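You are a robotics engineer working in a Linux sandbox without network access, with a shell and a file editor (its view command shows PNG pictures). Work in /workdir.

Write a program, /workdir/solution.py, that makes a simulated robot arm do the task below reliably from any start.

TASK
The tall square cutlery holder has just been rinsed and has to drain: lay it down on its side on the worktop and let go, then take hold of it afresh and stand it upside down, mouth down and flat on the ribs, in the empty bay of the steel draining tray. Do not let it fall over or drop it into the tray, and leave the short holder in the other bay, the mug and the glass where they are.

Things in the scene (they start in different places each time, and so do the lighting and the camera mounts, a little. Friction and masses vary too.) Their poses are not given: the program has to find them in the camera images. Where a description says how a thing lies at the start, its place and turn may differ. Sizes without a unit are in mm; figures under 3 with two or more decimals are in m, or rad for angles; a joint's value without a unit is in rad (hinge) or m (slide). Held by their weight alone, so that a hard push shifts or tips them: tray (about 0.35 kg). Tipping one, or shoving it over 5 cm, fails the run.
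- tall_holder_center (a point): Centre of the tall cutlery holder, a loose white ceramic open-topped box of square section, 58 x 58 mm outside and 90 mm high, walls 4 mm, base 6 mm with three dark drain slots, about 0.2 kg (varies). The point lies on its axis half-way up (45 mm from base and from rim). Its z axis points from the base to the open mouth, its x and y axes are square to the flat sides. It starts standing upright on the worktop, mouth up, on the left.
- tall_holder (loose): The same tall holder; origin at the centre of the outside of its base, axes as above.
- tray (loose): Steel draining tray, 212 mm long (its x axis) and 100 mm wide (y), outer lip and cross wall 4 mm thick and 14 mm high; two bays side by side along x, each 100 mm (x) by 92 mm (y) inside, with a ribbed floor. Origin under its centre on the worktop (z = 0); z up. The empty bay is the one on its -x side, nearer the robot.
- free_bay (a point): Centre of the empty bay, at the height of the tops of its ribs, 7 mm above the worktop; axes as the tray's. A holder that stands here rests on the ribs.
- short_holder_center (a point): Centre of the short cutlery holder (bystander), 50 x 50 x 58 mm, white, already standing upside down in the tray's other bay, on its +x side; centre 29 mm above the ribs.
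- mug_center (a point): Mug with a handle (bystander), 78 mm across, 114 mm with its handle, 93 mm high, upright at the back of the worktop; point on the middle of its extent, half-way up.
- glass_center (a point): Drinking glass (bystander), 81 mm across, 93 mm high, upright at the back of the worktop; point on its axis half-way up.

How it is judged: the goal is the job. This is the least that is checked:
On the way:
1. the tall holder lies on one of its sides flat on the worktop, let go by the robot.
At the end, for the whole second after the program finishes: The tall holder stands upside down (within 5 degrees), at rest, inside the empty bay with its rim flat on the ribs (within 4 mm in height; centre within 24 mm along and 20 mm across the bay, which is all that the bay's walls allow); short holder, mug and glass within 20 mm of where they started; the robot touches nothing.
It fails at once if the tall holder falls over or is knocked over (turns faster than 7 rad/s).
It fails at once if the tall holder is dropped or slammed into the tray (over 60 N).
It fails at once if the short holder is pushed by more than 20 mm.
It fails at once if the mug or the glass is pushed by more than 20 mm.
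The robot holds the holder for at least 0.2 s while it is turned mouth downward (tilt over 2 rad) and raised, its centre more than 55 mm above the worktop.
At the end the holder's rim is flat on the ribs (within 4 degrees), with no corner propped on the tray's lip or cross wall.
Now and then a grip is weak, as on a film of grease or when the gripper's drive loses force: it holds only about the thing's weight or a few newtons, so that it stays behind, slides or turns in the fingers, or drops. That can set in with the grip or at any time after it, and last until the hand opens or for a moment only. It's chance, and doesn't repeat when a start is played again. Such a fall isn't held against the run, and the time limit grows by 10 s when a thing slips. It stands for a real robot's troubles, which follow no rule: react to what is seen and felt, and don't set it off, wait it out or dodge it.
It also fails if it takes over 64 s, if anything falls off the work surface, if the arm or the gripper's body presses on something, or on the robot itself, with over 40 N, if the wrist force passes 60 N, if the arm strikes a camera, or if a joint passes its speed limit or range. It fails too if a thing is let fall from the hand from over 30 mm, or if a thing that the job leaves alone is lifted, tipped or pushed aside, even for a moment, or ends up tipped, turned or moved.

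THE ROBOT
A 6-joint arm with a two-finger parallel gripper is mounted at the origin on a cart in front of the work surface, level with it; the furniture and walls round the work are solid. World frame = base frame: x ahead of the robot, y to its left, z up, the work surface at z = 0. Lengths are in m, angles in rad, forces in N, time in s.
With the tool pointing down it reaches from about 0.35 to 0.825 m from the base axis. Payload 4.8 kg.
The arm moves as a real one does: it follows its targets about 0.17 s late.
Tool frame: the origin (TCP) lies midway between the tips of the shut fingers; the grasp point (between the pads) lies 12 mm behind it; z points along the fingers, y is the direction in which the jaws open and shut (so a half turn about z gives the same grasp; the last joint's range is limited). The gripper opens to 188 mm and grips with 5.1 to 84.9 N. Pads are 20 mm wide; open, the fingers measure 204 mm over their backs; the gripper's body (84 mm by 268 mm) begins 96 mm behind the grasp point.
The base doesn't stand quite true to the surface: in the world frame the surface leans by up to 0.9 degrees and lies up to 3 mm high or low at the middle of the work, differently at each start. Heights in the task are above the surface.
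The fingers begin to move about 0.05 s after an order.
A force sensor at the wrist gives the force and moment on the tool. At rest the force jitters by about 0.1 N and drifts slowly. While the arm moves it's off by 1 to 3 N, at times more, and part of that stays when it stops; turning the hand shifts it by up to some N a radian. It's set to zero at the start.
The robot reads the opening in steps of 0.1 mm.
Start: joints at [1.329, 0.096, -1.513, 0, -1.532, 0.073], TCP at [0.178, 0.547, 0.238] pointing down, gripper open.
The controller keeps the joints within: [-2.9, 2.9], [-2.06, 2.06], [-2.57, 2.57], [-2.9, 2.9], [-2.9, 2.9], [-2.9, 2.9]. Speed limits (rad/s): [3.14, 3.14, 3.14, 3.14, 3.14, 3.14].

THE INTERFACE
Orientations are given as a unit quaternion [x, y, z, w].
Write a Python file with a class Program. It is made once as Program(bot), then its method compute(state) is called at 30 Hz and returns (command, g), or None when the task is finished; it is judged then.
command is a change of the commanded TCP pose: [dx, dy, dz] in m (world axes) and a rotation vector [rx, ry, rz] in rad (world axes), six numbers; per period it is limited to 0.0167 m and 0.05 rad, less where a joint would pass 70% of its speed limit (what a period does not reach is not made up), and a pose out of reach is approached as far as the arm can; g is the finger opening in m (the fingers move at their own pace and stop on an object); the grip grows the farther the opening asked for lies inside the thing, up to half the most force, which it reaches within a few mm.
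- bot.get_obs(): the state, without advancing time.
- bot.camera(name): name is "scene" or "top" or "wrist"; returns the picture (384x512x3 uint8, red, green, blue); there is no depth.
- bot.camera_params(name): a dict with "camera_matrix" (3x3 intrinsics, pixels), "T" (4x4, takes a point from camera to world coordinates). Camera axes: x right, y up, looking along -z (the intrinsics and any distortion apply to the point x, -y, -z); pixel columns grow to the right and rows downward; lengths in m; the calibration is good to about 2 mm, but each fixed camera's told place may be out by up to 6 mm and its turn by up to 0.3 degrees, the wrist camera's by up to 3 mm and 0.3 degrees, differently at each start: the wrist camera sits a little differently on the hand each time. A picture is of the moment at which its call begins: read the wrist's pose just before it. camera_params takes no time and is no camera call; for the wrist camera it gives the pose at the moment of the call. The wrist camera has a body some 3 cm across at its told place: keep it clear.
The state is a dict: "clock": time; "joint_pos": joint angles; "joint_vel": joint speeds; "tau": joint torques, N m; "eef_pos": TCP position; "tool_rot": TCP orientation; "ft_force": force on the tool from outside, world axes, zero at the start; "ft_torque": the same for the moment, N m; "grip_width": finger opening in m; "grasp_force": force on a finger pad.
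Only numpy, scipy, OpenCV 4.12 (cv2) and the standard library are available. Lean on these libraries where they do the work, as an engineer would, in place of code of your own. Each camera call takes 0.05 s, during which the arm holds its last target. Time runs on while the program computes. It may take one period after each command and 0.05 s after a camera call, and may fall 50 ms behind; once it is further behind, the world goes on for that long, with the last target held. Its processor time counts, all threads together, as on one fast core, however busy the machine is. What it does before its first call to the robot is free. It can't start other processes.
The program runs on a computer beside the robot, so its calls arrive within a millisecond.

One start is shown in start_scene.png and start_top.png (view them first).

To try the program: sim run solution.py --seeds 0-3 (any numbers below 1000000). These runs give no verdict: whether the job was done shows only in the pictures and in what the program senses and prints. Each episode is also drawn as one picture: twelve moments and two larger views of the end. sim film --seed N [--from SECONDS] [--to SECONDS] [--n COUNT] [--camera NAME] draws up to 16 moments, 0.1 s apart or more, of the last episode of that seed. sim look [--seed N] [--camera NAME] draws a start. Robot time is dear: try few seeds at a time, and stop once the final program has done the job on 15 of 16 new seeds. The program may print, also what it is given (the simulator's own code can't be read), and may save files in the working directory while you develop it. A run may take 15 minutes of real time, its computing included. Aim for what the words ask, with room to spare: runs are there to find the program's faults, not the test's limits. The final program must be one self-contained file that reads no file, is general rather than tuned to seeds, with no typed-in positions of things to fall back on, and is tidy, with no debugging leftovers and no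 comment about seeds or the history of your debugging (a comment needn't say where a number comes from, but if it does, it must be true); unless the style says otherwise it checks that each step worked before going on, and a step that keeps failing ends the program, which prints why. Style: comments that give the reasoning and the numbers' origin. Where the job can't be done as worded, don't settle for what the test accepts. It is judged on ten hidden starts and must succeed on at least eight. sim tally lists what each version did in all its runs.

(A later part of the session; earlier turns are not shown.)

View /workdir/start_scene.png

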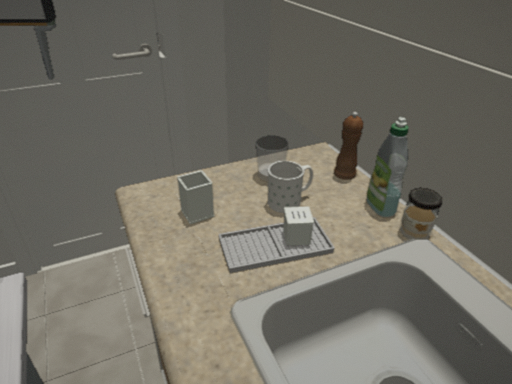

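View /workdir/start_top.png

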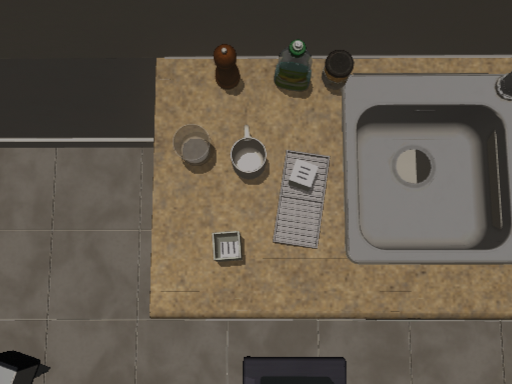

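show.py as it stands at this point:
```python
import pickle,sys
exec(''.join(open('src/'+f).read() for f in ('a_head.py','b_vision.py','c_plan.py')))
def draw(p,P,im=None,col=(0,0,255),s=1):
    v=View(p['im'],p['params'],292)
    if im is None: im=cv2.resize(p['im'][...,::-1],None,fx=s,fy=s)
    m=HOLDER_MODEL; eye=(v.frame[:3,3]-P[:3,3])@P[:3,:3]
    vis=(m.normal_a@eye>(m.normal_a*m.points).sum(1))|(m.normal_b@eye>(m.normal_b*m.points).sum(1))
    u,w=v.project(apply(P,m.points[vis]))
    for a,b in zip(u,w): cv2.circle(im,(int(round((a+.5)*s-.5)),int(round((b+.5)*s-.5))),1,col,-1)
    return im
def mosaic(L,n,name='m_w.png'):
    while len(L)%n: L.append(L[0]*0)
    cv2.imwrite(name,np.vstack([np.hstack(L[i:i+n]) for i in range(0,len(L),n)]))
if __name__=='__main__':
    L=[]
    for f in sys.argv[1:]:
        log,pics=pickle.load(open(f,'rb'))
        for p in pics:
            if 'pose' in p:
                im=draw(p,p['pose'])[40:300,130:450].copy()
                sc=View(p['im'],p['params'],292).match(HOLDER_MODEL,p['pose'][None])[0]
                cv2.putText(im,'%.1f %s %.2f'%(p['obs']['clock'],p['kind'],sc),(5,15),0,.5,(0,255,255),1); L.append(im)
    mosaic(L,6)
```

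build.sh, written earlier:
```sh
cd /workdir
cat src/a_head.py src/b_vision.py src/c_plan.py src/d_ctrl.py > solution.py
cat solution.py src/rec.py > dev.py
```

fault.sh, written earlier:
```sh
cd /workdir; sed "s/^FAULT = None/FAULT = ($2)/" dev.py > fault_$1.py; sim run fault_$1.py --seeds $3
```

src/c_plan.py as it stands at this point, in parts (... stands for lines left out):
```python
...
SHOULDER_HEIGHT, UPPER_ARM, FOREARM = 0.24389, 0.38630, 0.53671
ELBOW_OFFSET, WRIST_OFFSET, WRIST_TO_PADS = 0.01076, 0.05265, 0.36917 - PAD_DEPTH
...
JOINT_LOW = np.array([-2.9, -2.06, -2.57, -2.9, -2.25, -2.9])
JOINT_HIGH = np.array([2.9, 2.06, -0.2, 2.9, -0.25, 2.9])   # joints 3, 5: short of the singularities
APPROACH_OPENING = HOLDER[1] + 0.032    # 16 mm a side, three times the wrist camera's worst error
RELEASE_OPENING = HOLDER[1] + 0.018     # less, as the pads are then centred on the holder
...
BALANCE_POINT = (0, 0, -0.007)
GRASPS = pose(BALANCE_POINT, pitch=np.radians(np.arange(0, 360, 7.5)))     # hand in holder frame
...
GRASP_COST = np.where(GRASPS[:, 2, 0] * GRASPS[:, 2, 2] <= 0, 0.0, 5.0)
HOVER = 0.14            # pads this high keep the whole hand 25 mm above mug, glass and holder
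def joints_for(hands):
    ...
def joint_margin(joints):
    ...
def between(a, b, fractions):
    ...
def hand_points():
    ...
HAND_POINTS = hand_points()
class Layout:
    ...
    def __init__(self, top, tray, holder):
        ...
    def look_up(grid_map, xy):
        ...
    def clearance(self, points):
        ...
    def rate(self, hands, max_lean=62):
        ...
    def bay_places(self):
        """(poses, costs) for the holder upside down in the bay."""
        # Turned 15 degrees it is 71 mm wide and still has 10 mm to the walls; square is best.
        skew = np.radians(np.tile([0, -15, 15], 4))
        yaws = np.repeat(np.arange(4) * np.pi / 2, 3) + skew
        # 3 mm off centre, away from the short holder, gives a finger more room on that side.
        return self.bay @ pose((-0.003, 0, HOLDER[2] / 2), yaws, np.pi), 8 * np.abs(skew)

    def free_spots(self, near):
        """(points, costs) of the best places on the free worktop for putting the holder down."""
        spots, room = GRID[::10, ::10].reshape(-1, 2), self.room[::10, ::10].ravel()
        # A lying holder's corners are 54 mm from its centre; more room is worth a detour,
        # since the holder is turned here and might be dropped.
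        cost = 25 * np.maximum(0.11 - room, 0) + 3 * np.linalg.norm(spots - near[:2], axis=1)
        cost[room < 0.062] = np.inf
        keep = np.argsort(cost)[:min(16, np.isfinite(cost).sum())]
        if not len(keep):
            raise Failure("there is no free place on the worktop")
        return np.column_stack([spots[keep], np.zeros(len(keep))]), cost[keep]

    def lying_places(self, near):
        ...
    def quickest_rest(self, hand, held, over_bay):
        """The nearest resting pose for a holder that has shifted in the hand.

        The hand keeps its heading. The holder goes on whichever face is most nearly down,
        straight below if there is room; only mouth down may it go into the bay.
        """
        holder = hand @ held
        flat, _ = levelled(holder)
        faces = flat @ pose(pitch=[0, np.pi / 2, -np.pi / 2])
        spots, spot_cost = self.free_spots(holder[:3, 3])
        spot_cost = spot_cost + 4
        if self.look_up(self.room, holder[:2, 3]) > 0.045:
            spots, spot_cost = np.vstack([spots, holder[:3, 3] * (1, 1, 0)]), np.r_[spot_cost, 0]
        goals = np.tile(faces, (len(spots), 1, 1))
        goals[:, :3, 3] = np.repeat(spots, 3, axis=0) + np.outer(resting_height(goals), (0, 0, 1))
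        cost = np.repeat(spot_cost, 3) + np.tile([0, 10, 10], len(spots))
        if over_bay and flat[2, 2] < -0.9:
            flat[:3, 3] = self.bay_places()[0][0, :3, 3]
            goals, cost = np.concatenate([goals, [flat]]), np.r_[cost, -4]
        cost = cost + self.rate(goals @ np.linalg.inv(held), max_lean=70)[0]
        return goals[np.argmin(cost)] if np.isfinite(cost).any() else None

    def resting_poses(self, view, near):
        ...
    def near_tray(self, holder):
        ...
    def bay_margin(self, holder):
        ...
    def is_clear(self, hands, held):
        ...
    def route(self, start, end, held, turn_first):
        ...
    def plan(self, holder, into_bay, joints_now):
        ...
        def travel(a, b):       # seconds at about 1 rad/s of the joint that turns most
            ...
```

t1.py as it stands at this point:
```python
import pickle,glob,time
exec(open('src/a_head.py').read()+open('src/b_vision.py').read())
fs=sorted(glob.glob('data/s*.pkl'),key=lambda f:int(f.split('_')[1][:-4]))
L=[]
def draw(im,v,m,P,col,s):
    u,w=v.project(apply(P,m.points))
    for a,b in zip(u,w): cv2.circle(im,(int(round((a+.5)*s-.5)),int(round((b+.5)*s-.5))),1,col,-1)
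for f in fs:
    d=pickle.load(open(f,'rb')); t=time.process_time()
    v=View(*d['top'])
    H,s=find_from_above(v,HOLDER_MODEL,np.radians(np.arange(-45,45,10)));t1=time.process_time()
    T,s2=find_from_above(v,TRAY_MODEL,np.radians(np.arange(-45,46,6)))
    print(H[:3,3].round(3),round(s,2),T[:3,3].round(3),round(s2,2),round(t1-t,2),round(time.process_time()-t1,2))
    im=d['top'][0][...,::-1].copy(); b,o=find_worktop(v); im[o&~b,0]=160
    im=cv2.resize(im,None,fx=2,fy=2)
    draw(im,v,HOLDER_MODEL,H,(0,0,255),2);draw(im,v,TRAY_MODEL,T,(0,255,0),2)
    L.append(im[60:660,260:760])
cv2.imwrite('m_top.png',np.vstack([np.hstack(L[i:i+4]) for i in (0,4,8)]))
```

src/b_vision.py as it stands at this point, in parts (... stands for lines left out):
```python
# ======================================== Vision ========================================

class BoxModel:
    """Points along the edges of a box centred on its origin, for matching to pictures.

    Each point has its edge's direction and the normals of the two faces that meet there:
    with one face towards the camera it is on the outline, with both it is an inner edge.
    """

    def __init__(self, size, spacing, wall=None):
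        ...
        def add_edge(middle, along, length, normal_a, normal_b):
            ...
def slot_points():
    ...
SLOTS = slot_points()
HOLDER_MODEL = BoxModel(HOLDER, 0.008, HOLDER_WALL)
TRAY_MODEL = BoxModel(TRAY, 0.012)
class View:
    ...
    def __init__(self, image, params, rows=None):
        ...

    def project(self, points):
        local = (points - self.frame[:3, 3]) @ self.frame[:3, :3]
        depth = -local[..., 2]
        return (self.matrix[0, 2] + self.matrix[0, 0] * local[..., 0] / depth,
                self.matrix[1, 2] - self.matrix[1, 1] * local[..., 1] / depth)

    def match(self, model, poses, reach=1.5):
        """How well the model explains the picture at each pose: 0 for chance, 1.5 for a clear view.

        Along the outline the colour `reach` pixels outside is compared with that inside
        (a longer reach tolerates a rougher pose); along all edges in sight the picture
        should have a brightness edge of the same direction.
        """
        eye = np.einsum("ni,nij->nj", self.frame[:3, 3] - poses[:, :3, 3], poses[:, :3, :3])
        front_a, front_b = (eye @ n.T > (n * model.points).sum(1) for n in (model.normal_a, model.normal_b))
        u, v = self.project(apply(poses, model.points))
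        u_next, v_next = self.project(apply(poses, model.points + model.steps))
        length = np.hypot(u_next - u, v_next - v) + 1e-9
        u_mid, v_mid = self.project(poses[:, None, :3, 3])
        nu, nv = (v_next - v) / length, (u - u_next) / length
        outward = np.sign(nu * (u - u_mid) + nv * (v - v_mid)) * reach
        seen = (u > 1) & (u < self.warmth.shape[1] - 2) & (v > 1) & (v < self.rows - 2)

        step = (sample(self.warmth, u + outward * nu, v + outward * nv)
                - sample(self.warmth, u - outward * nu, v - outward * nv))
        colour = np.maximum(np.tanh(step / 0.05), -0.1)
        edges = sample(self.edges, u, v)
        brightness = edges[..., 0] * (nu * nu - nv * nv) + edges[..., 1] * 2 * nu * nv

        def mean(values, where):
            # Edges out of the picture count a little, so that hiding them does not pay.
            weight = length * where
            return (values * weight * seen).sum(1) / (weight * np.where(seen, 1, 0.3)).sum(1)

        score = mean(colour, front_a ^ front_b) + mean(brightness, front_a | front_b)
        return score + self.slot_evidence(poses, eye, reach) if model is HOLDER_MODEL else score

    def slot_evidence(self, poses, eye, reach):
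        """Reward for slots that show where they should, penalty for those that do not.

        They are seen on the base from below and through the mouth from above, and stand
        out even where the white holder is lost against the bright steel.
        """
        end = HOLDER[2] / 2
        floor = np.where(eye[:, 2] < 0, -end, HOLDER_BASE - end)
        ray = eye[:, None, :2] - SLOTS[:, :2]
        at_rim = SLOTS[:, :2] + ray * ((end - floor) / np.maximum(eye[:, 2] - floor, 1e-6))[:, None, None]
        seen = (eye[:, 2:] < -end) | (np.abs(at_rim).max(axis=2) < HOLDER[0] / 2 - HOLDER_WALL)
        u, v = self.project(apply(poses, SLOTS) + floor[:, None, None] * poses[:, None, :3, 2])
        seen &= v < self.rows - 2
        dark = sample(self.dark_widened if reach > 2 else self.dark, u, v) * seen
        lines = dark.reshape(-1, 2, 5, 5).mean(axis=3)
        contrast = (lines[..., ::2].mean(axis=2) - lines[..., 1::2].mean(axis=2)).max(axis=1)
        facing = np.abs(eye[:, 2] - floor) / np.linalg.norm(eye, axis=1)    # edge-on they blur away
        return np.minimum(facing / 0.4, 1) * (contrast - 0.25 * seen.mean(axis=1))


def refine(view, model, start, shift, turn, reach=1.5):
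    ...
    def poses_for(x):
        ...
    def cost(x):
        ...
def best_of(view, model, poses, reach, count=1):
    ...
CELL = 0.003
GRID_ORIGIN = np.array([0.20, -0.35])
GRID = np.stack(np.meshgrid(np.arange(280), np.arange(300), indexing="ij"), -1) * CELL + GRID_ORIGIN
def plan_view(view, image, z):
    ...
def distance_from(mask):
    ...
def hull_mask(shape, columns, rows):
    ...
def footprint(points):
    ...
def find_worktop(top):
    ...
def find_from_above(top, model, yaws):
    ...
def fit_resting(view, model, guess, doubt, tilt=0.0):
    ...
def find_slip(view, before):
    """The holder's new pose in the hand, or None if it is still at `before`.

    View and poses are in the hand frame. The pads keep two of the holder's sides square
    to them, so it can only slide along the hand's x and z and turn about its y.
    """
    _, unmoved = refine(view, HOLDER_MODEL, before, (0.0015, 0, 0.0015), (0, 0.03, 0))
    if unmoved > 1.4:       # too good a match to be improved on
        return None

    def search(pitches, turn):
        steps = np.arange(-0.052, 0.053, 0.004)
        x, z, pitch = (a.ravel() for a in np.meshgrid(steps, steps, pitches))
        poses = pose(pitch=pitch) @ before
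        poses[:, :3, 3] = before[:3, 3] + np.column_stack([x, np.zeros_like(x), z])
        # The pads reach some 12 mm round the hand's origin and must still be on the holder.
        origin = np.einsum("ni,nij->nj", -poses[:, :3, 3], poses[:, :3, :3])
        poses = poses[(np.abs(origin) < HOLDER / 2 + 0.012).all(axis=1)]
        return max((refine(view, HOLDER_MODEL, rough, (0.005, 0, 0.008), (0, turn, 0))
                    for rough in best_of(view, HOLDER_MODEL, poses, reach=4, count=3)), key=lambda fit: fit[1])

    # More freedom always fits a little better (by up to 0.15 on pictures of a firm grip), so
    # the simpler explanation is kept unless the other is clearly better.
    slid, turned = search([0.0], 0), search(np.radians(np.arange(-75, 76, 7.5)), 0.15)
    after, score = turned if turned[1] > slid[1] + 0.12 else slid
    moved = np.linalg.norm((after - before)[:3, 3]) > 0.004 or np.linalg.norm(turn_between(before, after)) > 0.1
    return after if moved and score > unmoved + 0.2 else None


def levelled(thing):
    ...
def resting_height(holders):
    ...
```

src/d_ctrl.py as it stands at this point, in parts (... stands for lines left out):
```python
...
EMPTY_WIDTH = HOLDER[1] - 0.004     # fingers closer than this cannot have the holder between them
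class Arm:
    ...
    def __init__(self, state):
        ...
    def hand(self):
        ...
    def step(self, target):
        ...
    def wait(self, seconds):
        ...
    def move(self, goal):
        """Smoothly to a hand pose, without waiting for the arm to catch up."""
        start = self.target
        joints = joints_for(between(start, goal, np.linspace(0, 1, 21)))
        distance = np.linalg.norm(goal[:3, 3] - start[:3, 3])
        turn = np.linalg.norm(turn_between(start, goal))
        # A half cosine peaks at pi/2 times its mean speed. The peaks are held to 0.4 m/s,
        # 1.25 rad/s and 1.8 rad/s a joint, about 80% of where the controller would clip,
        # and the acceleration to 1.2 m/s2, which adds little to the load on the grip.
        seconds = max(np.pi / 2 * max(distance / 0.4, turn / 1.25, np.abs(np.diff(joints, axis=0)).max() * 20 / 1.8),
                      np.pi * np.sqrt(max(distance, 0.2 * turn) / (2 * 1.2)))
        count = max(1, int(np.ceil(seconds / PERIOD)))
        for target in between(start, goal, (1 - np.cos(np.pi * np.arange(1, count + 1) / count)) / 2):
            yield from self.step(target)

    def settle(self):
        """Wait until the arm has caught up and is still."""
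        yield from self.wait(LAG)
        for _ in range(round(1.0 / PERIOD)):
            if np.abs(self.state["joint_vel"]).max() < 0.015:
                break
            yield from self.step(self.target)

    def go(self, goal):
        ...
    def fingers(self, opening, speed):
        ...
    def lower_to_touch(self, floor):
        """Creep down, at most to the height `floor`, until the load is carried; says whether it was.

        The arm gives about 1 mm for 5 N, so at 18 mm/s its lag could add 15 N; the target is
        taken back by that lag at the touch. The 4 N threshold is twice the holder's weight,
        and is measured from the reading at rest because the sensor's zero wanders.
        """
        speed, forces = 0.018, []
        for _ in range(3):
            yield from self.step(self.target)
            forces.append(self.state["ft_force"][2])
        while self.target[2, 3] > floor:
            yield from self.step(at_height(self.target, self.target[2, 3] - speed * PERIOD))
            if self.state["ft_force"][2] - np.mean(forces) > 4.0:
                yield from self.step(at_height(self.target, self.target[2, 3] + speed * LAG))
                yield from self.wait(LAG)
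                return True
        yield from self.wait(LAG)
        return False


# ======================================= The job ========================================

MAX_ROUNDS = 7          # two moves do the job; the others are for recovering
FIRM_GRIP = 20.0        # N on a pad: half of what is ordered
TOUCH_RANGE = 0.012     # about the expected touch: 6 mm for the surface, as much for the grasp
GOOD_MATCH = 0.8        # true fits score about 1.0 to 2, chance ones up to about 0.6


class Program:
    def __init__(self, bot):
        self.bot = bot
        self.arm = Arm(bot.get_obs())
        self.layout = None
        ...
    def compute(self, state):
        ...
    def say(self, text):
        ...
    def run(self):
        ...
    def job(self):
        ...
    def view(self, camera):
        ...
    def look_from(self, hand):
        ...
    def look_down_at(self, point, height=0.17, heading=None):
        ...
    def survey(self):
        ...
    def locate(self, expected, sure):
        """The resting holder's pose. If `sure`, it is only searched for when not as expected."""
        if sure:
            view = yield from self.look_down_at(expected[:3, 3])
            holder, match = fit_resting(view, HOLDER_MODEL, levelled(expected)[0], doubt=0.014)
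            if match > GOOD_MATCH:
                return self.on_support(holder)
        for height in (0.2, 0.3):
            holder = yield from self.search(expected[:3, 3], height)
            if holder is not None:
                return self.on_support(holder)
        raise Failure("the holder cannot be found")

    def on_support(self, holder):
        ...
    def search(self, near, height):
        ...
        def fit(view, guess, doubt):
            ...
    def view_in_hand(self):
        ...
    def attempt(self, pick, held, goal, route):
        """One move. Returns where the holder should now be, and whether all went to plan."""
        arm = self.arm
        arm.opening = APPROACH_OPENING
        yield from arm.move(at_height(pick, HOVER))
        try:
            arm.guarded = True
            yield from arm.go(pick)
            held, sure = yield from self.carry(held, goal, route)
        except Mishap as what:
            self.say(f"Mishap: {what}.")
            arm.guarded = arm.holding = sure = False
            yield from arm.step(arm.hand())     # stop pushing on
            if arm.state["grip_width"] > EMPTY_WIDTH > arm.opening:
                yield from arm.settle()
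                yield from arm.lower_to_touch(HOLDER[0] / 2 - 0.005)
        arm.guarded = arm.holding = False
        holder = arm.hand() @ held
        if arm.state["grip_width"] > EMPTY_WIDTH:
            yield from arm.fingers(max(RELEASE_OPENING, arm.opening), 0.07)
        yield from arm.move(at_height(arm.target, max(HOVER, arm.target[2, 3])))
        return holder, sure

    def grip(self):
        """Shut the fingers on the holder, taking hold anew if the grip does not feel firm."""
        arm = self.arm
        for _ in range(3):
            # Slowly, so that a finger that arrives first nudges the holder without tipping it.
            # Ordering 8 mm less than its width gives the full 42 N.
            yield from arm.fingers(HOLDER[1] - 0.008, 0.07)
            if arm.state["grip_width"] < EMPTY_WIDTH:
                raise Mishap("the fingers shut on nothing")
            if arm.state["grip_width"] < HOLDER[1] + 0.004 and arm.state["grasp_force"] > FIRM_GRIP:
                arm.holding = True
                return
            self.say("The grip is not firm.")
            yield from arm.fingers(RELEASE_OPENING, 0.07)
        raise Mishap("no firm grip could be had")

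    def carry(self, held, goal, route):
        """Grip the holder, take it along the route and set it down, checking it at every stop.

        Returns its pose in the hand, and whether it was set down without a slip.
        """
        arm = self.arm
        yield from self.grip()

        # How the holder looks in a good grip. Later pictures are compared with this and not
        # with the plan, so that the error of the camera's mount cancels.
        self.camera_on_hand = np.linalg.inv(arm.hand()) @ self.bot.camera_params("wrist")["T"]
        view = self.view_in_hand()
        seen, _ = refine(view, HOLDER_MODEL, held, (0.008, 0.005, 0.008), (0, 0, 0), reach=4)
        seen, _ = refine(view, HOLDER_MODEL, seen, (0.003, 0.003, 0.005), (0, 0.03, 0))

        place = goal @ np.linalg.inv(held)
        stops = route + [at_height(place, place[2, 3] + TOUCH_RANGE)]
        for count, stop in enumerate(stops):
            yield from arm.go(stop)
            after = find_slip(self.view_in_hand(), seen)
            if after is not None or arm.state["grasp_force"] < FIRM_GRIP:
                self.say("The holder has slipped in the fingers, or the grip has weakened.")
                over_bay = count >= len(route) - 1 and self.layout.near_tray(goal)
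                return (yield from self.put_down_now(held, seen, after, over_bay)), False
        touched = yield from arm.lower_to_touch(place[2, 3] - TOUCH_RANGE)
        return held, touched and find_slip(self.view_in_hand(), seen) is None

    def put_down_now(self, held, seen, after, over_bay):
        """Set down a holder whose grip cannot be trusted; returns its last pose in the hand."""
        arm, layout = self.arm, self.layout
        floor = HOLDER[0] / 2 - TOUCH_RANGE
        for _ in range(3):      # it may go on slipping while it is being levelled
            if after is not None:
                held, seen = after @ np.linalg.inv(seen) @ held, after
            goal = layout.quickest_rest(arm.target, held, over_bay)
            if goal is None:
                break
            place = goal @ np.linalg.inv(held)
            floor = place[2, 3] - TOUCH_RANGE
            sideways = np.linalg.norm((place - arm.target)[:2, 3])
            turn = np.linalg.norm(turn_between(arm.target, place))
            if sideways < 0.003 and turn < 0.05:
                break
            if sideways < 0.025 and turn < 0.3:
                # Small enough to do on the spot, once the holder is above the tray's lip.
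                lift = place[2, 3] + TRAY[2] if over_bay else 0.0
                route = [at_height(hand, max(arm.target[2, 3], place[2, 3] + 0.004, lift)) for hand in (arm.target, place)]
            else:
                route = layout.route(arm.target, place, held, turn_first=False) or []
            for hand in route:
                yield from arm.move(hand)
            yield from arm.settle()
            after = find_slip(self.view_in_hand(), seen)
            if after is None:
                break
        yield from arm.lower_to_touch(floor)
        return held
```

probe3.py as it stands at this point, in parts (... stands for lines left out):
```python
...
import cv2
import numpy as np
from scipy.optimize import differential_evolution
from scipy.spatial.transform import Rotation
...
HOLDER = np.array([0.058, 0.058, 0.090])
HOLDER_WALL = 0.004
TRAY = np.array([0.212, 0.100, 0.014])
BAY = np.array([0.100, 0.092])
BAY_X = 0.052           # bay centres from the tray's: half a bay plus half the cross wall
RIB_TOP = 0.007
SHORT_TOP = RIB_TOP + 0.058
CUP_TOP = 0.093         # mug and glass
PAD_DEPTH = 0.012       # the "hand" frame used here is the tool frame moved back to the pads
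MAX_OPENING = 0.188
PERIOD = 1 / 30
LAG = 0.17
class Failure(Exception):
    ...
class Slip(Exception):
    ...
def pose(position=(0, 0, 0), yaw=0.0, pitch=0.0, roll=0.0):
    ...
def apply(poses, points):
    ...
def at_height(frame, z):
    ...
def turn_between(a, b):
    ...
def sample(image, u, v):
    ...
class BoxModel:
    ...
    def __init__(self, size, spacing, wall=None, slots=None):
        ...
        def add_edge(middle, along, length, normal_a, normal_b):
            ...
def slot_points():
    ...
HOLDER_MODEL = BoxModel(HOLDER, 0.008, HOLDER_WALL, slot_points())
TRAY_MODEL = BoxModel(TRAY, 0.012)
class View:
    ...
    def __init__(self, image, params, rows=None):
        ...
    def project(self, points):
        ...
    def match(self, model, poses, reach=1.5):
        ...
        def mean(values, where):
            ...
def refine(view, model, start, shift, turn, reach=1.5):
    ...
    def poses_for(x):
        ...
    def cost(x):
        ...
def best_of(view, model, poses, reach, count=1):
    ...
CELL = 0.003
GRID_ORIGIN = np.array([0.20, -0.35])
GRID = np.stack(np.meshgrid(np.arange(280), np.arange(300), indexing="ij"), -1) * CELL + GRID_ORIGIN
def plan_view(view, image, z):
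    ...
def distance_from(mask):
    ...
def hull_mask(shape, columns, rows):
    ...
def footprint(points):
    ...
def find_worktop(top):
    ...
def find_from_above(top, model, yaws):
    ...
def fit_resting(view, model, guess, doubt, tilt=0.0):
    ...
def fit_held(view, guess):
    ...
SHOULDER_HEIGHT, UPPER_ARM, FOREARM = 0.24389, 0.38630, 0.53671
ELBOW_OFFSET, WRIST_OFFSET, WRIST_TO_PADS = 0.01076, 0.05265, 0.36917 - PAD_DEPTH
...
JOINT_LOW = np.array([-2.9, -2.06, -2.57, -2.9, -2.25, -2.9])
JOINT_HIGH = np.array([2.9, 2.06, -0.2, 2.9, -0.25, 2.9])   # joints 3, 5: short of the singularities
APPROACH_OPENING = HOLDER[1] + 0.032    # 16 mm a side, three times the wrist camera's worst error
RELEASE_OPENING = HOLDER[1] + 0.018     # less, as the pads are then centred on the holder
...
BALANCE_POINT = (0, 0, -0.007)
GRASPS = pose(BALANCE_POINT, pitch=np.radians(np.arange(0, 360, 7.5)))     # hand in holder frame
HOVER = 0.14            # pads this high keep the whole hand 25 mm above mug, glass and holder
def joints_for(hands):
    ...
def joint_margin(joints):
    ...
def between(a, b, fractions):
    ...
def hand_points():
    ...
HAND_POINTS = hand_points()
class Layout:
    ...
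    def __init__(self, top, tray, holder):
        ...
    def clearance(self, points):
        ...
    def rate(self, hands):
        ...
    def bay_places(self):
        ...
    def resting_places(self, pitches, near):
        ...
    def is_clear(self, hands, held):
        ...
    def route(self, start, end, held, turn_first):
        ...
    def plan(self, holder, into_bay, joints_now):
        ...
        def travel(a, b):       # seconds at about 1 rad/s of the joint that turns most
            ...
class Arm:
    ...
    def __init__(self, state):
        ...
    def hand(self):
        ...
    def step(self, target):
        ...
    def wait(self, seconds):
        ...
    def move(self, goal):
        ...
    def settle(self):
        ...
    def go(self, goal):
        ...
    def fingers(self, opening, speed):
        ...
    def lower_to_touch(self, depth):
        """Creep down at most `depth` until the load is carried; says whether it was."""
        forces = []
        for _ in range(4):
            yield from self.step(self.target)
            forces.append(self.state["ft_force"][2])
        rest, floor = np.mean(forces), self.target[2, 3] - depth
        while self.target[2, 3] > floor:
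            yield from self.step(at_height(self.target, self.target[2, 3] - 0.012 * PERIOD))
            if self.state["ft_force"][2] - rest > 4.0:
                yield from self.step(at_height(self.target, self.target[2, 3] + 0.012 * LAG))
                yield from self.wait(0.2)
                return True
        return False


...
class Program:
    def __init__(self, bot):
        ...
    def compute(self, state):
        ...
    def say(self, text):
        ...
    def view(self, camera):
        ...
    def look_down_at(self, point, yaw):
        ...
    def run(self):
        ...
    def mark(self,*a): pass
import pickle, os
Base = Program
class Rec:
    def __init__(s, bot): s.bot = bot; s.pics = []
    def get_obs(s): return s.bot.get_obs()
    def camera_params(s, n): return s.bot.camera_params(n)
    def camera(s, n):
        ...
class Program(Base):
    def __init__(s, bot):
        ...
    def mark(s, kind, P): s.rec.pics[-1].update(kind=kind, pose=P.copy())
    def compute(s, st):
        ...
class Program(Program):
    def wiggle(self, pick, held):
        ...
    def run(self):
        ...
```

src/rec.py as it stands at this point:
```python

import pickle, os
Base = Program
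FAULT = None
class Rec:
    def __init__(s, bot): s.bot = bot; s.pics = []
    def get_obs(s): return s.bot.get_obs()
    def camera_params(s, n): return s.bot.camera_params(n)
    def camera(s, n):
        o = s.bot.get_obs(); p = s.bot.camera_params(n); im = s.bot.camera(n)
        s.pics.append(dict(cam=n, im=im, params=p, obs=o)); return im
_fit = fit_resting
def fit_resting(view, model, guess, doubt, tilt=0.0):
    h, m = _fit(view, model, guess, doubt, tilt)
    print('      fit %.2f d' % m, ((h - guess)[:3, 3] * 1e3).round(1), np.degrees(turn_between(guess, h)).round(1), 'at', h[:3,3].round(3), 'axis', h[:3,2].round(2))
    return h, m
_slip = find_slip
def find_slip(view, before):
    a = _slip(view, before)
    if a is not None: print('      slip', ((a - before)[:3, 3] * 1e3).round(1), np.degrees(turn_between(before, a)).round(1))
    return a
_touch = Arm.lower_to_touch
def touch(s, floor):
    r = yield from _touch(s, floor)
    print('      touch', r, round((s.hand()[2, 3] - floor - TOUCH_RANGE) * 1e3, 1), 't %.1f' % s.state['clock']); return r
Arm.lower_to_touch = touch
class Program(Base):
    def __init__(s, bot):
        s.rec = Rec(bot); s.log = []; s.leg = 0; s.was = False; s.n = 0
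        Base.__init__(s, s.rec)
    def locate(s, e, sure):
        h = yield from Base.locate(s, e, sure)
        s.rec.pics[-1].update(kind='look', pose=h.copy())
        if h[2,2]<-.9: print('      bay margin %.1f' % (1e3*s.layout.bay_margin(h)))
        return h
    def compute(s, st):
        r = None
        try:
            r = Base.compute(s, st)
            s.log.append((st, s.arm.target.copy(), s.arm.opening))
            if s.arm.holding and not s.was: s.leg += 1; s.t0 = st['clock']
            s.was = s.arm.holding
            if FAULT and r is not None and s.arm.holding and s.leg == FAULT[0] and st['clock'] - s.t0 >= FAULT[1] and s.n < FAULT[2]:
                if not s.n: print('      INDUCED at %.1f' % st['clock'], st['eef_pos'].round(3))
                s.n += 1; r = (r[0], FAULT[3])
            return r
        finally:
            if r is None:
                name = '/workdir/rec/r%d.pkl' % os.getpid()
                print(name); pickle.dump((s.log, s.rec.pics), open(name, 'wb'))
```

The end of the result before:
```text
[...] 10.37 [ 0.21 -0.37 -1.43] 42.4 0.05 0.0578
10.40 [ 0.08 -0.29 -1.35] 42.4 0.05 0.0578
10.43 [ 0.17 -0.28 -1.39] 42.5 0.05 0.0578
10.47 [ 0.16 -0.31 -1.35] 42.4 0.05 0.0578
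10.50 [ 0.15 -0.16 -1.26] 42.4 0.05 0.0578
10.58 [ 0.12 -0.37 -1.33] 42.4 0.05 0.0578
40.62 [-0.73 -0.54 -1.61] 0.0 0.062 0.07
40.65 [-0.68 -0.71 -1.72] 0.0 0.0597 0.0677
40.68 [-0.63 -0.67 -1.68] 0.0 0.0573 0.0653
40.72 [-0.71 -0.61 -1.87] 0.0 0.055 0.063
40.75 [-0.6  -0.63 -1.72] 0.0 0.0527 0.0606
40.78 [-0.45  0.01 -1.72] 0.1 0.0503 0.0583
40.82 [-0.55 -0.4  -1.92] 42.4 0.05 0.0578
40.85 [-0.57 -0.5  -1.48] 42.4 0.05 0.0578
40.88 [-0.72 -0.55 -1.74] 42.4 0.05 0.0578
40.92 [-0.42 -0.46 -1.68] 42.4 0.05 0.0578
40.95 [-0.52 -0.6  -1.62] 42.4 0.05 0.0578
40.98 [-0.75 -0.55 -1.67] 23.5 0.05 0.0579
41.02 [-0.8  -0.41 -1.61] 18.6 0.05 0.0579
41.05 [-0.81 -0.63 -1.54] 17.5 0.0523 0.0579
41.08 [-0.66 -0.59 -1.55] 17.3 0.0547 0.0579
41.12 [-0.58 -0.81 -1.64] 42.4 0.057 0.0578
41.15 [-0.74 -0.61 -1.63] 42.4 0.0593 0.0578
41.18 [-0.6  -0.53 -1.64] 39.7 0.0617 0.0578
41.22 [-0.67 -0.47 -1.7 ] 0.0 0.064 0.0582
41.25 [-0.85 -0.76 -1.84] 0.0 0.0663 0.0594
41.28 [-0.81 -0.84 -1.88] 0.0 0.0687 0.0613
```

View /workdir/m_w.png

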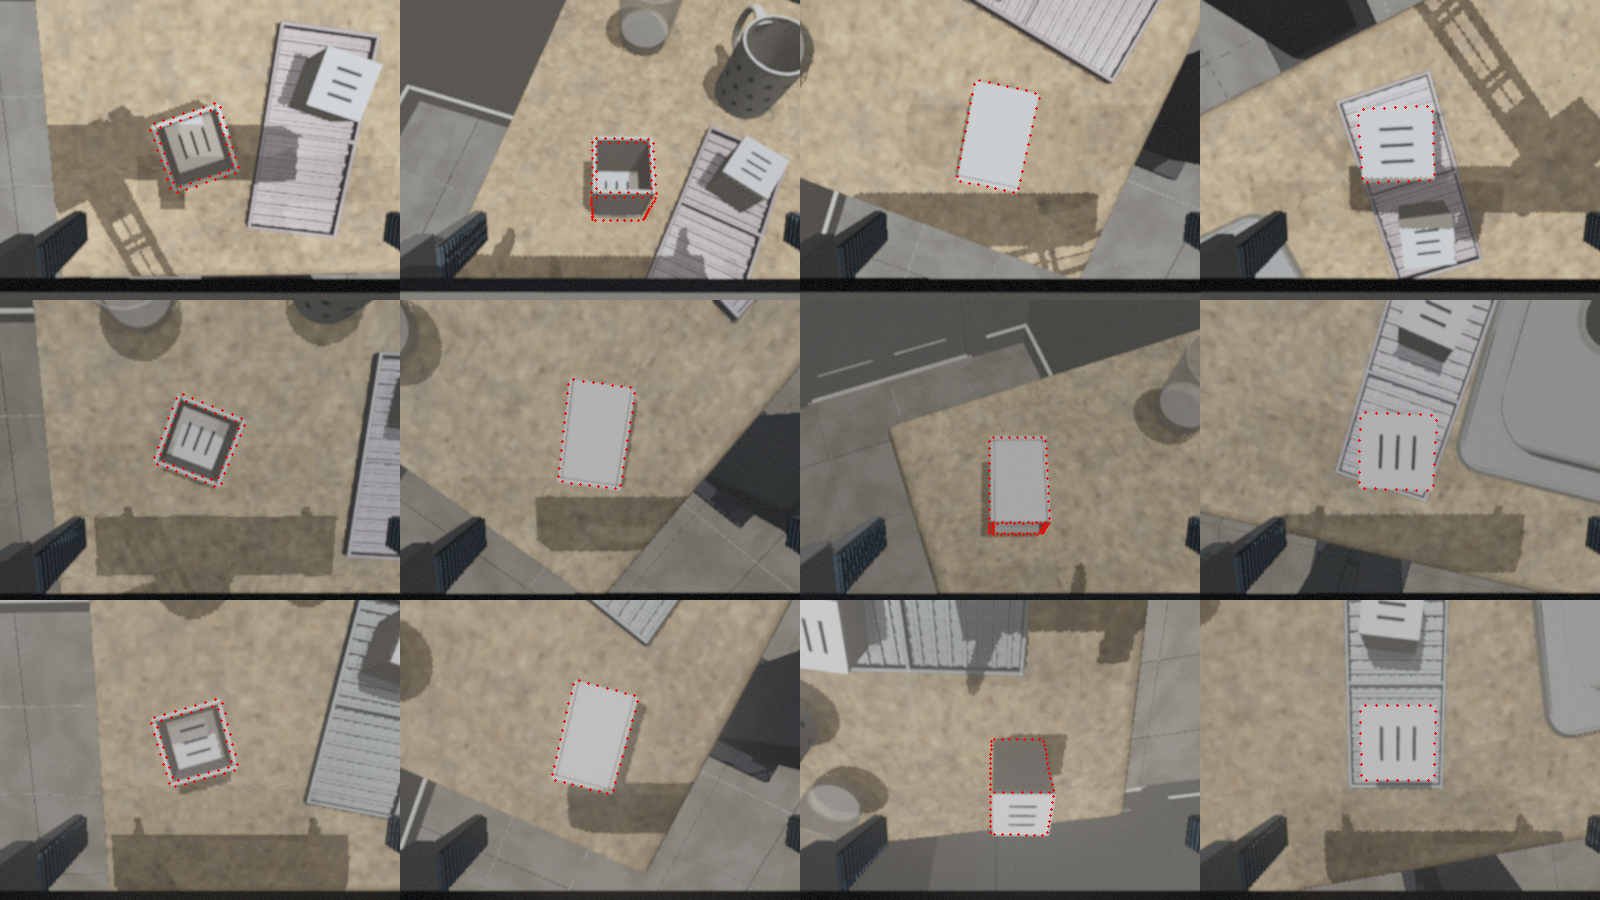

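```bash
cd /workdir; cat > t4.py <<'E'
from show import *
np.set_printoptions(precision=1,suppress=True,linewidth=200)
def hand(o):
    f=pose(o['eef_pos']); f[:3,:3]=Rotation.from_quat(o['tool_rot']).as_matrix(); return f@pose((0,0,-PAD_DEPTH))
for f in sys.argv[1:]:
    log,pics=pickle.load(open(f,'rb')); print(f); ref=None
    for p in pics:
        h=hand(p['obs']); hi=np.linalg.inv(h)
        if p.get('kind')=='look': H=p['pose']; ref=None
        elif p['obs']['grip_width']<.06:
            v=View(p['im'],p['params'],292); v.frame=hi@v.frame
            if ref is None:
                c=[hi@H@pose(yaw=k*np.pi/2) for k in range(4)]; t=max(c,key=lambda t:t[1,1])
                ref,s=refine(v,HOLDER_MODEL,t,(.008,.005,.008),(0,0,0),4); ref,s=refine(v,HOLDER_MODEL,ref,(.003,.003,.005),(0,0.03,0)); print(' ref',(ref-t)[:3,3]*1e3,round(s,2))
            else:
                a,s=refine(v,HOLDER_MODEL,ref,(.005,0,.005),(0,.1,0)); print('    ',round(p['obs']['clock'],1),(a-ref)[:3,3]*1e3,np.degrees(turn_between(ref,a))[1].round(1),round(s,2),'lean',np.degrees(np.arcsin(h[2,0])).round())
E
python3 t4.py rec/r1543.pkl rec/r1545.pkl rec/r1546.pkl rec/r1550.pkl
```

```text
rec/r1543.pkl
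 ref [ 0.4 -1.8  3.8] 1.22
     9.0 [0. 0. 0.] -0.0 1.24 lean 37.0
     10.4 [ 0.1  0.  -0. ] 0.0 1.26 lean 37.0
     13.1 [0.1 0.  0.1] -0.1 0.94 lean -52.0
     14.0 [ 0.2  0.  -0. ] -0.1 1.03 lean -53.0
     15.2 [ 0.3  0.  -0.4] 0.2 1.07 lean -53.0
 ref [-4.8 -0.3  0.4] 1.5
     24.7 [-1.1  0.  -1.1] -1.6 1.25 lean -60.0
     29.2 [1.3 0.  1.9] 3.2 1.63 lean 30.0
     30.7 [1.8 0.  1.5] 3.3 1.38 lean 30.0
     31.7 [1.5 0.  1.8] 3.3 1.37 lean 30.0
     32.9 [1.5 0.  1.4] 3.1 1.38 lean 30.0
rec/r1545.pkl
 ref [-4.7  1.1  4.4] 1.27
     9.8 [0.  0.  0.1] 0.0 1.18 lean 45.0
     11.1 [0.  0.  0.1] 0.0 1.25 lean 45.0
     13.8 [0.3 0.  0. ] -0.3 0.96 lean -45.0
     14.8 [0.3 0.  0.1] -0.3 1.04 lean -45.0
     16.4 [-0.   0.  -0.5] -0.9 1.06 lean -45.0
 ref [-2.8  0.   3.4] 1.65
     26.0 [0.1 0.  0.5] 0.8 1.32 lean -60.0
     31.2 [ 0.4  0.  -0.7] 0.6 1.81 lean 30.0
     32.5 [ 0.3  0.  -0.1] 0.6 1.47 lean 30.0
     33.2 [ 0.5  0.  -0.3] 0.7 1.51 lean 30.0
     34.1 [ 0.7  0.  -1.1] 0.7 1.54 lean 30.0
rec/r1546.pkl
 ref [-1.4  0.8  4.1] 1.72
     8.5 [ 0.1  0.  -0.1] -0.0 1.68 lean 30.0
     9.7 [-0.1  0.   0.2] 0.0 1.73 lean 30.0
     14.0 [0.  0.  0.5] -0.1 1.35 lean -60.0
     15.0 [0.1 0.  0.7] -0.4 1.48 lean -60.0
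     16.3 [ 0.3  0.  -0.1] -0.3 1.46 lean -60.0
 ref [-3.   0.7  5.4] 1.11
     23.1 [-0.2  0.  -0. ] 0.2 1.09 lean 45.0
     27.3 [-0.3  0.   1. ] 4.4 1.0 lean -45.0
     28.8 [-0.9  0.  -1.8] 2.0 0.66 lean -45.0
     29.8 [-0.8  0.   1.1] -1.1 0.58 lean -45.0
     31.1 [-4.9  0.  -2.9] -3.8 0.59 lean -45.0
rec/r1550.pkl
 ref [3.2 0.8 4.3] 1.18
     8.9 [-0.2  0.   0.2] -0.1 1.18 lean 52.0
     10.0 [-0.4  0.   0.3] -0.5 0.98 lean 52.0
     12.7 [-0.2  0.   0.4] -1.0 1.02 lean -38.0
     13.7 [-0.5  0.  -0.5] -3.5 1.02 lean -38.0
     14.9 [-0.4  0.  -0.3] -2.1 1.03 lean -38.0
 ref [-4.2  1.   2.8] 1.32
     24.4 [-0.4  0.   0.1] -0.4 1.28 lean -60.0
     30.4 [ 1.8  0.  -1.4] 3.0 1.43 lean 30.0
     32.0 [2.  0.  0.9] 3.1 1.18 lean 30.0
     33.0 [-0.3  0.  -0.2] 0.1 1.17 lean 30.0
     34.0 [2.  0.  3.1] 4.2 1.13 lean 30.0
```

```bash
cd /workdir; python3 - <<'E'
s=open('src/c_plan.py').read()
old=s[s.index("        # Turned 15 degrees"):s.index("    def free_spots")]
s=s.replace(old,'''        # Square and centred it has 17 mm to the walls. Turning it 10 degrees costs 5 mm of
        # that and may suit the arm; 5 mm off centre makes room for a finger at the cross wall.
        shift, skew, side = (a.ravel() for a in np.meshgrid([0, -0.005], np.radians([0, -10, 10]), range(4)))
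        places = pose(np.outer(shift, (1, 0, 0)) + (0, 0, HOLDER[2] / 2), skew + side * np.pi / 2, np.pi)
        return self.bay @ places, 12 * np.abs(skew) + 100 * np.abs(shift)

''')
s=s.replace("0.0, 5.0)","0.0, 8.0)")
s=s.replace("flat[:3, 3] = self.bay_places()[0][0, :3, 3]","flat[:3, 3] = self.bay[:3, 3] + (0, 0, HOLDER[2] / 2)")
open('src/c_plan.py','w').write(s)

s=open('src/b_vision.py').read()
s=s.replace('''        eye = np.einsum("ni,nij->nj", self.frame[:3, 3] - poses[:, :3, 3], poses[:, :3, :3])
''','''        eye = self.eye_in(poses)
''')
s=s.replace('''    def match(self''','''    def eye_in(self, poses):
        """The camera's position in the frame of each pose."""
        return np.einsum("ni,nij->nj", self.frame[:3, 3] - poses[:, :3, 3], poses[:, :3, :3])

    def match(self''')
s=s.replace("slot_evidence(poses, eye, reach)","slot_evidence(poses, reach)").replace("slot_evidence(self, poses, eye, reach)","slot_evidence(self, poses, reach=1.5)")
s=s.replace("        end = HOLDER[2] / 2\n","        eye, end = self.eye_in(poses), HOLDER[2] / 2\n")
s=s.replace("score > unmoved + 0.2 else","score > max(unmoved + 0.2, GOOD_MATCH) else")
s=s.replace("class BoxModel:",'''GOOD_MATCH = 0.8        # on recorded pictures true fits score 1 to 2, chance ones mostly under 0.7


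class BoxModel:''',1)
open('src/b_vision.py','w').write(s)

s=open('src/d_ctrl.py').read()
s=s.replace("GOOD_MATCH = 0.8        # true fits score about 1.0 to 2, chance ones up to about 0.6\n","")
old=s[s.index("        start = self.target\n"):s.index("    def settle")]
s=s.replace(old,'''        start, fractions = self.target, np.linspace(0, 1, 31)
        path = between(start, goal, fractions)
        rotations = Rotation.from_matrix(path[:, :3, :3])
        # Time for each piece of the path at 0.35 m/s, 1.2 rad/s and 1.7 rad/s a joint: at most
        # 80% of where the controller would clip, since what it clips is never made up.
        times = np.max([np.linalg.norm(np.diff(path[:, :3, 3], axis=0), axis=1) / 0.35,
                        (rotations[1:] * rotations[:-1].inv()).magnitude() / 1.2,
                        np.abs(np.diff(joints_for(path), axis=0)).max(axis=1) / 1.7], axis=0)
        clock = np.r_[0, np.cumsum(times + 1e-6)]
        # Smoothing over 0.5 s keeps the acceleration near 1.4 m/s2, a small load on the grip.
        pace = np.convolve(np.ones(int(np.ceil(clock[-1] / PERIOD))), np.hanning(16)[1:-1])
        for target in between(start, goal, np.interp(np.cumsum(pace) / pace.sum(), clock / clock[-1], fractions)):
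            yield from self.step(target)

''')
s=s.replace('''            if match > GOOD_MATCH:
                return self.on_support(holder)
        for''','''            # The tray's own outline can pass for the holder's, so there the slots must show too.
            if match > GOOD_MATCH and (holder[2, 2] > -0.5 or view.slot_evidence(holder[None])[0] > 0.1):
                return self.on_support(holder)
        for''')
s=s.replace('''            yield from arm.go(stop)
            after''','''            yield from arm.move(stop)
            yield from arm.wait(LAG)
            after''')
s=s.replace('''        speed, forces = 0.018, []
''','''        speed, forces = 0.018, []
        yield from self.settle()
''')
s=s.replace('''                yield from arm.settle()
                yield from arm.lower''','''                yield from arm.lower''').replace('''            yield from arm.settle()
            after = find''','''            yield from arm.wait(LAG)
            after = find''')
s=s.replace('''        for _ in range(3):
            # Slowly''','''        for _ in range(4):
            # Slowly''')
open('src/d_ctrl.py','w').write(s)
s=open('src/rec.py').read()
s=s.replace("s.leg == FAULT[0] and st['clock'] - s.t0 >= FAULT[1] and s.n < FAULT[2]","s.leg == FAULT[0] and (s.n or (st['clock'] - s.t0 >= FAULT[1] if FAULT[1] >= 0 else np.linalg.norm((s.arm.hand() - s.layout.bay)[:2, 3]) < -FAULT[1])) and s.n < FAULT[2]")
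open('src/rec.py','w').write(s)
E
sh build.sh; sh fault.sh D "2,-0.045,30,0.075" 10,12;  sh fault.sh B "1,2.9,30,0.075" 13
```

```text
seed 10: ran (59.28 s, 4.73 s of it while the program computed)
  peaks (forces smoothed over 0.04 s; joint_speed as a share of its limit): {'wrist_N': 8.89, 'joint_speed': 0.5}
  printed:
          fit 1.27 d [ 0.1 -3.3 -6.7] [ 0.   0.  -0.1] at [0.599 0.016 0.   ] axis [0. 0. 1.]
          fit 1.84 d [-3.1  2.5  0.7] [0.  0.  1.8] at [0.506 0.174 0.046] axis [0. 0. 1.]
          touch True 4.4 t 13.4
          fit 1.53 d [-1.9  0.3 -0.1] [-0.   0.   0.5] at [0.439 0.22  0.033] axis [0.17 0.99 0.  ]
    [16.6 s] The holder lies on its side on the worktop.
          INDUCED at 26.0 [0.53  0.058 0.075]
    [26.4 s] The holder has slipped in the fingers, or the grip has weakened.
          touch True 23.0 t 27.8
          fit 0.79 d [-0.3  0.5  7.9] [ 0.5  5.1 -2.9] at [0.536 0.028 0.063] axis [ 0.09 -0.01  1.  ]
          fit 0.53 d [-2.5 -3.4  3.8] [ 0.   0.  -8.6] at [0.462 0.175 0.049] axis [0. 0. 1.]
          fit 1.49 d [ 4.8  6.3 -0.1] [ 9.3 -4.7 -3.5] at [0.541 0.034 0.055] axis [ 0.09  0.16 -0.98]
          fit 0.38 d [-5.1  0.9 -6.8] [ 0.   0.  -9.6] at [0.459 0.179 0.038] axis [ 0.  0. -1.]
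          fit 0.56 d [-1.6 -0.2 -3.7] [0.  0.  0.9] at [ 0.51  -0.116  0.025] axis [-0.02  1.    0.  ]
          fit 0.82 d [-1.3 -3.5  6.4] [-10.3  -4.3  -4.6] at [0.547 0.006 0.046] axis [ 0.99 -0.07  0.08]
          fit 1.26 d [-0.2 -5.3 -3.2] [-7.6  4.4 -1.7] at [0.541 0.029 0.052] axis [ 0.01  0.03 -1.  ]
          fit 0.72 d [ -1.  -15.8   4.8] [-20.1   9.5  -1.8] at [ 0.546 -0.009  0.051] axis [ 0.99 -0.1  -0.06]
          fit 0.73 d [ -0.7 -11.4  -2.2] [-14.2  11.2   0.4] at [ 0.546 -0.005  0.044] axis [-0.99  0.07  0.1 ]
          fit 0.97 d [-0.1 -5.3 -4.8] [1.  0.2 1.2] at [0.536 0.023 0.059] axis [ 0.09 -0.03  1.  ]
          bay margin -6.5
    [37.3 s] The grip is not firm.
    [38.5 s] The grip is not firm.
    [39.7 s] The grip is not firm.
    [40.9 s] The grip is not firm.
    [41.5 s] Mishap: no firm grip could be had.
          fit 0.90 d [-0.5  1.7  7.8] [ 0.5  4.  -1.2] at [0.536 0.036 0.063] axis [ 0.07 -0.01  1.  ]
          fit 0.77 d [-4.   3.8  7.9] [2.7 7.8 6. ] at [0.532 0.02  0.063] axis [ 0.14 -0.04  0.99]
          fit 1.55 d [1.1 2.9 0.9] [ 2.6  1.4 -3. ] at [0.537 0.037 0.056] axis [-0.02  0.05 -1.  ]
          fit 1.30 d [ 1.9 12.   1.9] [-8.8  0.2 -3.2] at [0.538 0.028 0.057] axis [-0.01 -0.15 -0.99]
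          fit 0.92 d [-3.3  7.6 -7.7] [7.8 8.5 0.8] at [0.545 0.042 0.032] axis [-0.97  0.15  0.17]
          fit 0.55 d [-2.4 -6.3 -2.3] [0.  0.  1.3] at [ 0.51  -0.116  0.027] axis [-0.02  1.    0.  ]
          fit 1.20 d [ 3.6 -5.6 -0.2] [-2.6 -0.8 -0.8] at [0.541 0.031 0.056] axis [-0.01  0.   -1.  ]
          fit 1.20 d [ 2.8  3.  -0.9] [ 8.8 -0.  -0.5] at [0.541 0.031 0.056] axis [-0.01 -0.   -1.  ]
          fit 0.54 d [ 6.9 15.1 -1.5] [-15.7   1.1   3.5] at [0.552 0.057 0.03 ] axis [-0.98  0.13  0.15]
          fit 0.37 d [ 4.8 -0.6 -3.2] [-9.1  0.4  3.2] at [0.55  0.041 0.029] axis [ 0.98 -0.12 -0.15]
          bay margin -3.2
          touch True 5.3 t 55.4
          fit 1.28 d [ 2.2  1.  -5.3] [ 0.  -0.  -0.6] at [0.55  0.023 0.052] axis [ 0.  0. -1.]
          bay margin 14.6
    [57.9 s] Done: the holder stands upside down in the bay.
    /workdir/rec/r1776.pkl
seed 12: ran (47.92 s, 4.08 s of it while the program computed)
  peaks (forces smoothed over 0.04 s; joint_speed as a share of its limit): {'wrist_N': 7.74, 'joint_speed': 0.54}
  printed:
          fit 1.49 d [-1.  -1.8  1. ] [0.  0.  0.7] at [0.58  0.071 0.008] axis [0. 0. 1.]
          fit 1.81 d [-0.1 -0.9  0.7] [ 0.   0.  -0.3] at [0.615 0.246 0.046] axis [0. 0. 1.]
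          touch True -0.9 t 14.6
          fit 1.51 d [ 0.8 -0.6  2.1] [0.  0.  0.8] at [0.471 0.25  0.03 ] axis [ 0.19 -0.98  0.  ]
    [18.0 s] The holder lies on its side on the worktop.
          slip [5.2 0.  1.5] [ 0.  -2.5  0. ]
    [26.6 s] The holder has slipped in the fingers, or the grip has weakened.
          touch True 1.1 t 29.5
          fit 1.25 d [-0.1  0.6  8. ] [ 0.   0.  -1.4] at [0.476 0.257 0.053] axis [0. 0. 1.]
          fit 0.94 d [-2.9 -5.1 -7.9] [-1.5 -1.6 -1.2] at [0.509 0.107 0.048] axis [-0.03  0.03  1.  ]
          fit 1.93 d [-0.1  0.5  3.9] [-0.   0.  -0.8] at [0.476 0.256 0.049] axis [ 0.  0. -1.]
          fit 0.90 d [-2.7 -4.5 -7.1] [-1.5 -1.7 -0.8] at [0.509 0.108 0.048] axis [ 0.03 -0.03 -1.  ]
          fit 1.05 d [ 0.7 -5.4 -1.5] [16.5 -5.1 -0.2] at [0.525 0.101 0.038] axis [-0.98  0.18 -0.04]
          fit 0.69 d [-2.   5.8 -7.9] [-0.   0.  -0.4] at [0.408 0.448 0.021] axis [0.99 0.17 0.  ]
          fit 1.42 d [-0.6 -0.7 -3.9] [0.  0.  0.8] at [0.475 0.256 0.045] axis [ 0.  0. -1.]
          fit 1.07 d [-0.7 -3.  -4.8] [0.  0.  1.7] at [0.475 0.254 0.048] axis [0. 0. 1.]
          fit 1.08 d [  2.1 -12.1   2.6] [  4.7 -10.4  -3.7] at [0.527 0.089 0.041] axis [-0.95  0.26 -0.19]
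          fit 1.08 d [  1.8 -12.5   3.7] [  5.  -10.1  -3.7] at [0.527 0.088 0.042] axis [ 0.95 -0.26  0.19]
          bay margin -146.6
          touch True 1.8 t 44.2
          fit 0.87 d [ 0.4  0.4 -1.8] [ 0.  -0.   0.2] at [0.529 0.081 0.052] axis [ 0.  0. -1.]
          bay margin 16.1
    [46.6 s] Done: the holder stands upside down in the bay.
    /workdir/rec/r1779.pkl
seed 10 drawn, picture: /workdir/pics/film_29_10.png
seed 12 drawn, picture: /workdir/pics/film_29_12.png
2 run
seed 13: ran (62.9 s, 6.9 s of it while the program computed)
  peaks (forces smoothed over 0.04 s; joint_speed as a share of its limit): {'wrist_N': 16.8, 'joint_speed': 0.55}
  printed:
          fit 1.40 d [-5.9 -2.8 -1.1] [0.  0.  0.5] at [0.571 0.035 0.006] axis [0. 0. 1.]
          fit 1.79 d [ 1.  -2.1  2.5] [0.  0.  0.6] at [0.462 0.288 0.047] axis [0. 0. 1.]
          INDUCED at 11.2 [0.469 0.253 0.063]
    [12.3 s] The holder has slipped in the fingers, or the grip has weakened.
    [12.7 s] Mishap: the holder is not between the fingers.
          fit 0.59 d [ 0.6 -0.6 -8. ] [ 0.   0.  -3.7] at [0.477 0.225 0.037] axis [0. 0. 1.]
          fit 0.48 d [ 0.9  0.8 -6.5] [ 0.   0.  -4.9] at [0.567 0.401 0.039] axis [0. 0. 1.]
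          fit 0.61 d [ 1.  -0.4 -8. ] [ 0.  -0.  -2.6] at [0.477 0.226 0.037] axis [ 0.  0. -1.]
          fit 0.47 d [-2.2 -0.2  8. ] [ 0.  -0.  -3.1] at [0.48  0.202 0.053] axis [ 0.  0. -1.]
          fit 1.57 d [-1.7  2.9  4.6] [-0.  -0.  -3.4] at [0.48  0.211 0.034] axis [-0.29  0.96  0.  ]
          fit 0.72 d [-4.9  0.7 -5.7] [0.  0.  0.7] at [0.315 0.173 0.023] axis [-0.01  1.    0.  ]
          fit 1.44 d [-0.4  1.2  0.2] [0. 0. 0.] at [0.48  0.212 0.034] axis [-0.29  0.96  0.  ]
          fit 1.37 d [-0.4  0.8 -0.5] [-0.  -0.  -0.1] at [0.48  0.212 0.033] axis [ 0.28 -0.96 -0.  ]
          fit 0.39 d [-1.8 12.8 -3.2] [ 0.   0.  -0.7] at [0.313 0.186 0.02 ] axis [0. 1. 0.]
          fit 0.26 d [-0.8 16.   1.6] [-0.  -0.   0.8] at [0.314 0.189 0.025] axis [ 0.03 -1.   -0.  ]
          fit 0.64 d [ 0.1 -1.7 -8. ] [-0.   0.  -0.5] at [0.477 0.224 0.029] axis [ 0.  0. -1.]
    [16.9 s] The holder lies on its side on the worktop.
          touch True 1.0 t 27.7
          fit 0.91 d [-7.   7.7  8. ] [ 0.  -0.  -0.2] at [0.507 0.05  0.061] axis [ 0.  0. -1.]
          fit 1.02 d [ 2.7 -2.2  1.6] [ 3.1 -4.7  1.7] at [0.509 0.056 0.057] axis [-0.08 -0.06  1.  ]
          fit 0.94 d [ 0.2  5.5 -4.9] [ 7.9 -6.   2.5] at [0.506 0.04  0.051] axis [-0.1  -0.14  0.99]
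          fit 1.00 d [-2.6  7.7  6. ] [11.7  8.4  3.2] at [0.503 0.06  0.062] axis [-0.15  0.2  -0.97]
          fit 0.96 d [-5.7  6.6  3.3] [-16.6  13.    3.3] at [0.5   0.041 0.059] axis [-0.21 -0.29 -0.93]
          fit 0.92 d [-0.3  5.5 -1.9] [12.8 10.5  0.6] at [0.5   0.052 0.038] axis [0.18 0.97 0.19]
          fit 0.95 d [-3.3  2.9 -1.9] [14.3  5.2  1.9] at [0.515 0.061 0.038] axis [-0.98  0.13  0.13]
          fit 0.88 d [  0.2 -11.2  -4.5] [-1.7  9.   0.7] at [0.509 0.045 0.053] axis [ 0.08 -0.03  1.  ]
          fit 0.74 d [4.1 3.3 7.6] [ 4.1  2.9 -2.3] at [0.508 0.063 0.069] axis [-0.19  0.27 -0.94]
          fit 0.65 d [ 1.7 -6.   0.3] [-2.9  2.7 -2.5] at [0.502 0.035 0.059] axis [-0.27 -0.33 -0.91]
          touch True 16.0 t 43.5
          fit 1.46 d [-0.1  1.4 -8. ] [ 0.  -0.   3.4] at [0.47  0.223 0.037] axis [ 0.23 -0.97 -0.  ]
          touch True -1.1 t 58.7
          fit 1.10 d [-1.9 -2.5  1.8] [0.  0.  0.6] at [0.52  0.039 0.053] axis [-0.  0. -1.]
          bay margin 14.0
    [61.5 s] Done: the holder stands upside down in the bay.
    /workdir/rec/r1816.pkl
seed 13 drawn, picture: /workdir/pics/film_30_13.png
1 run
```

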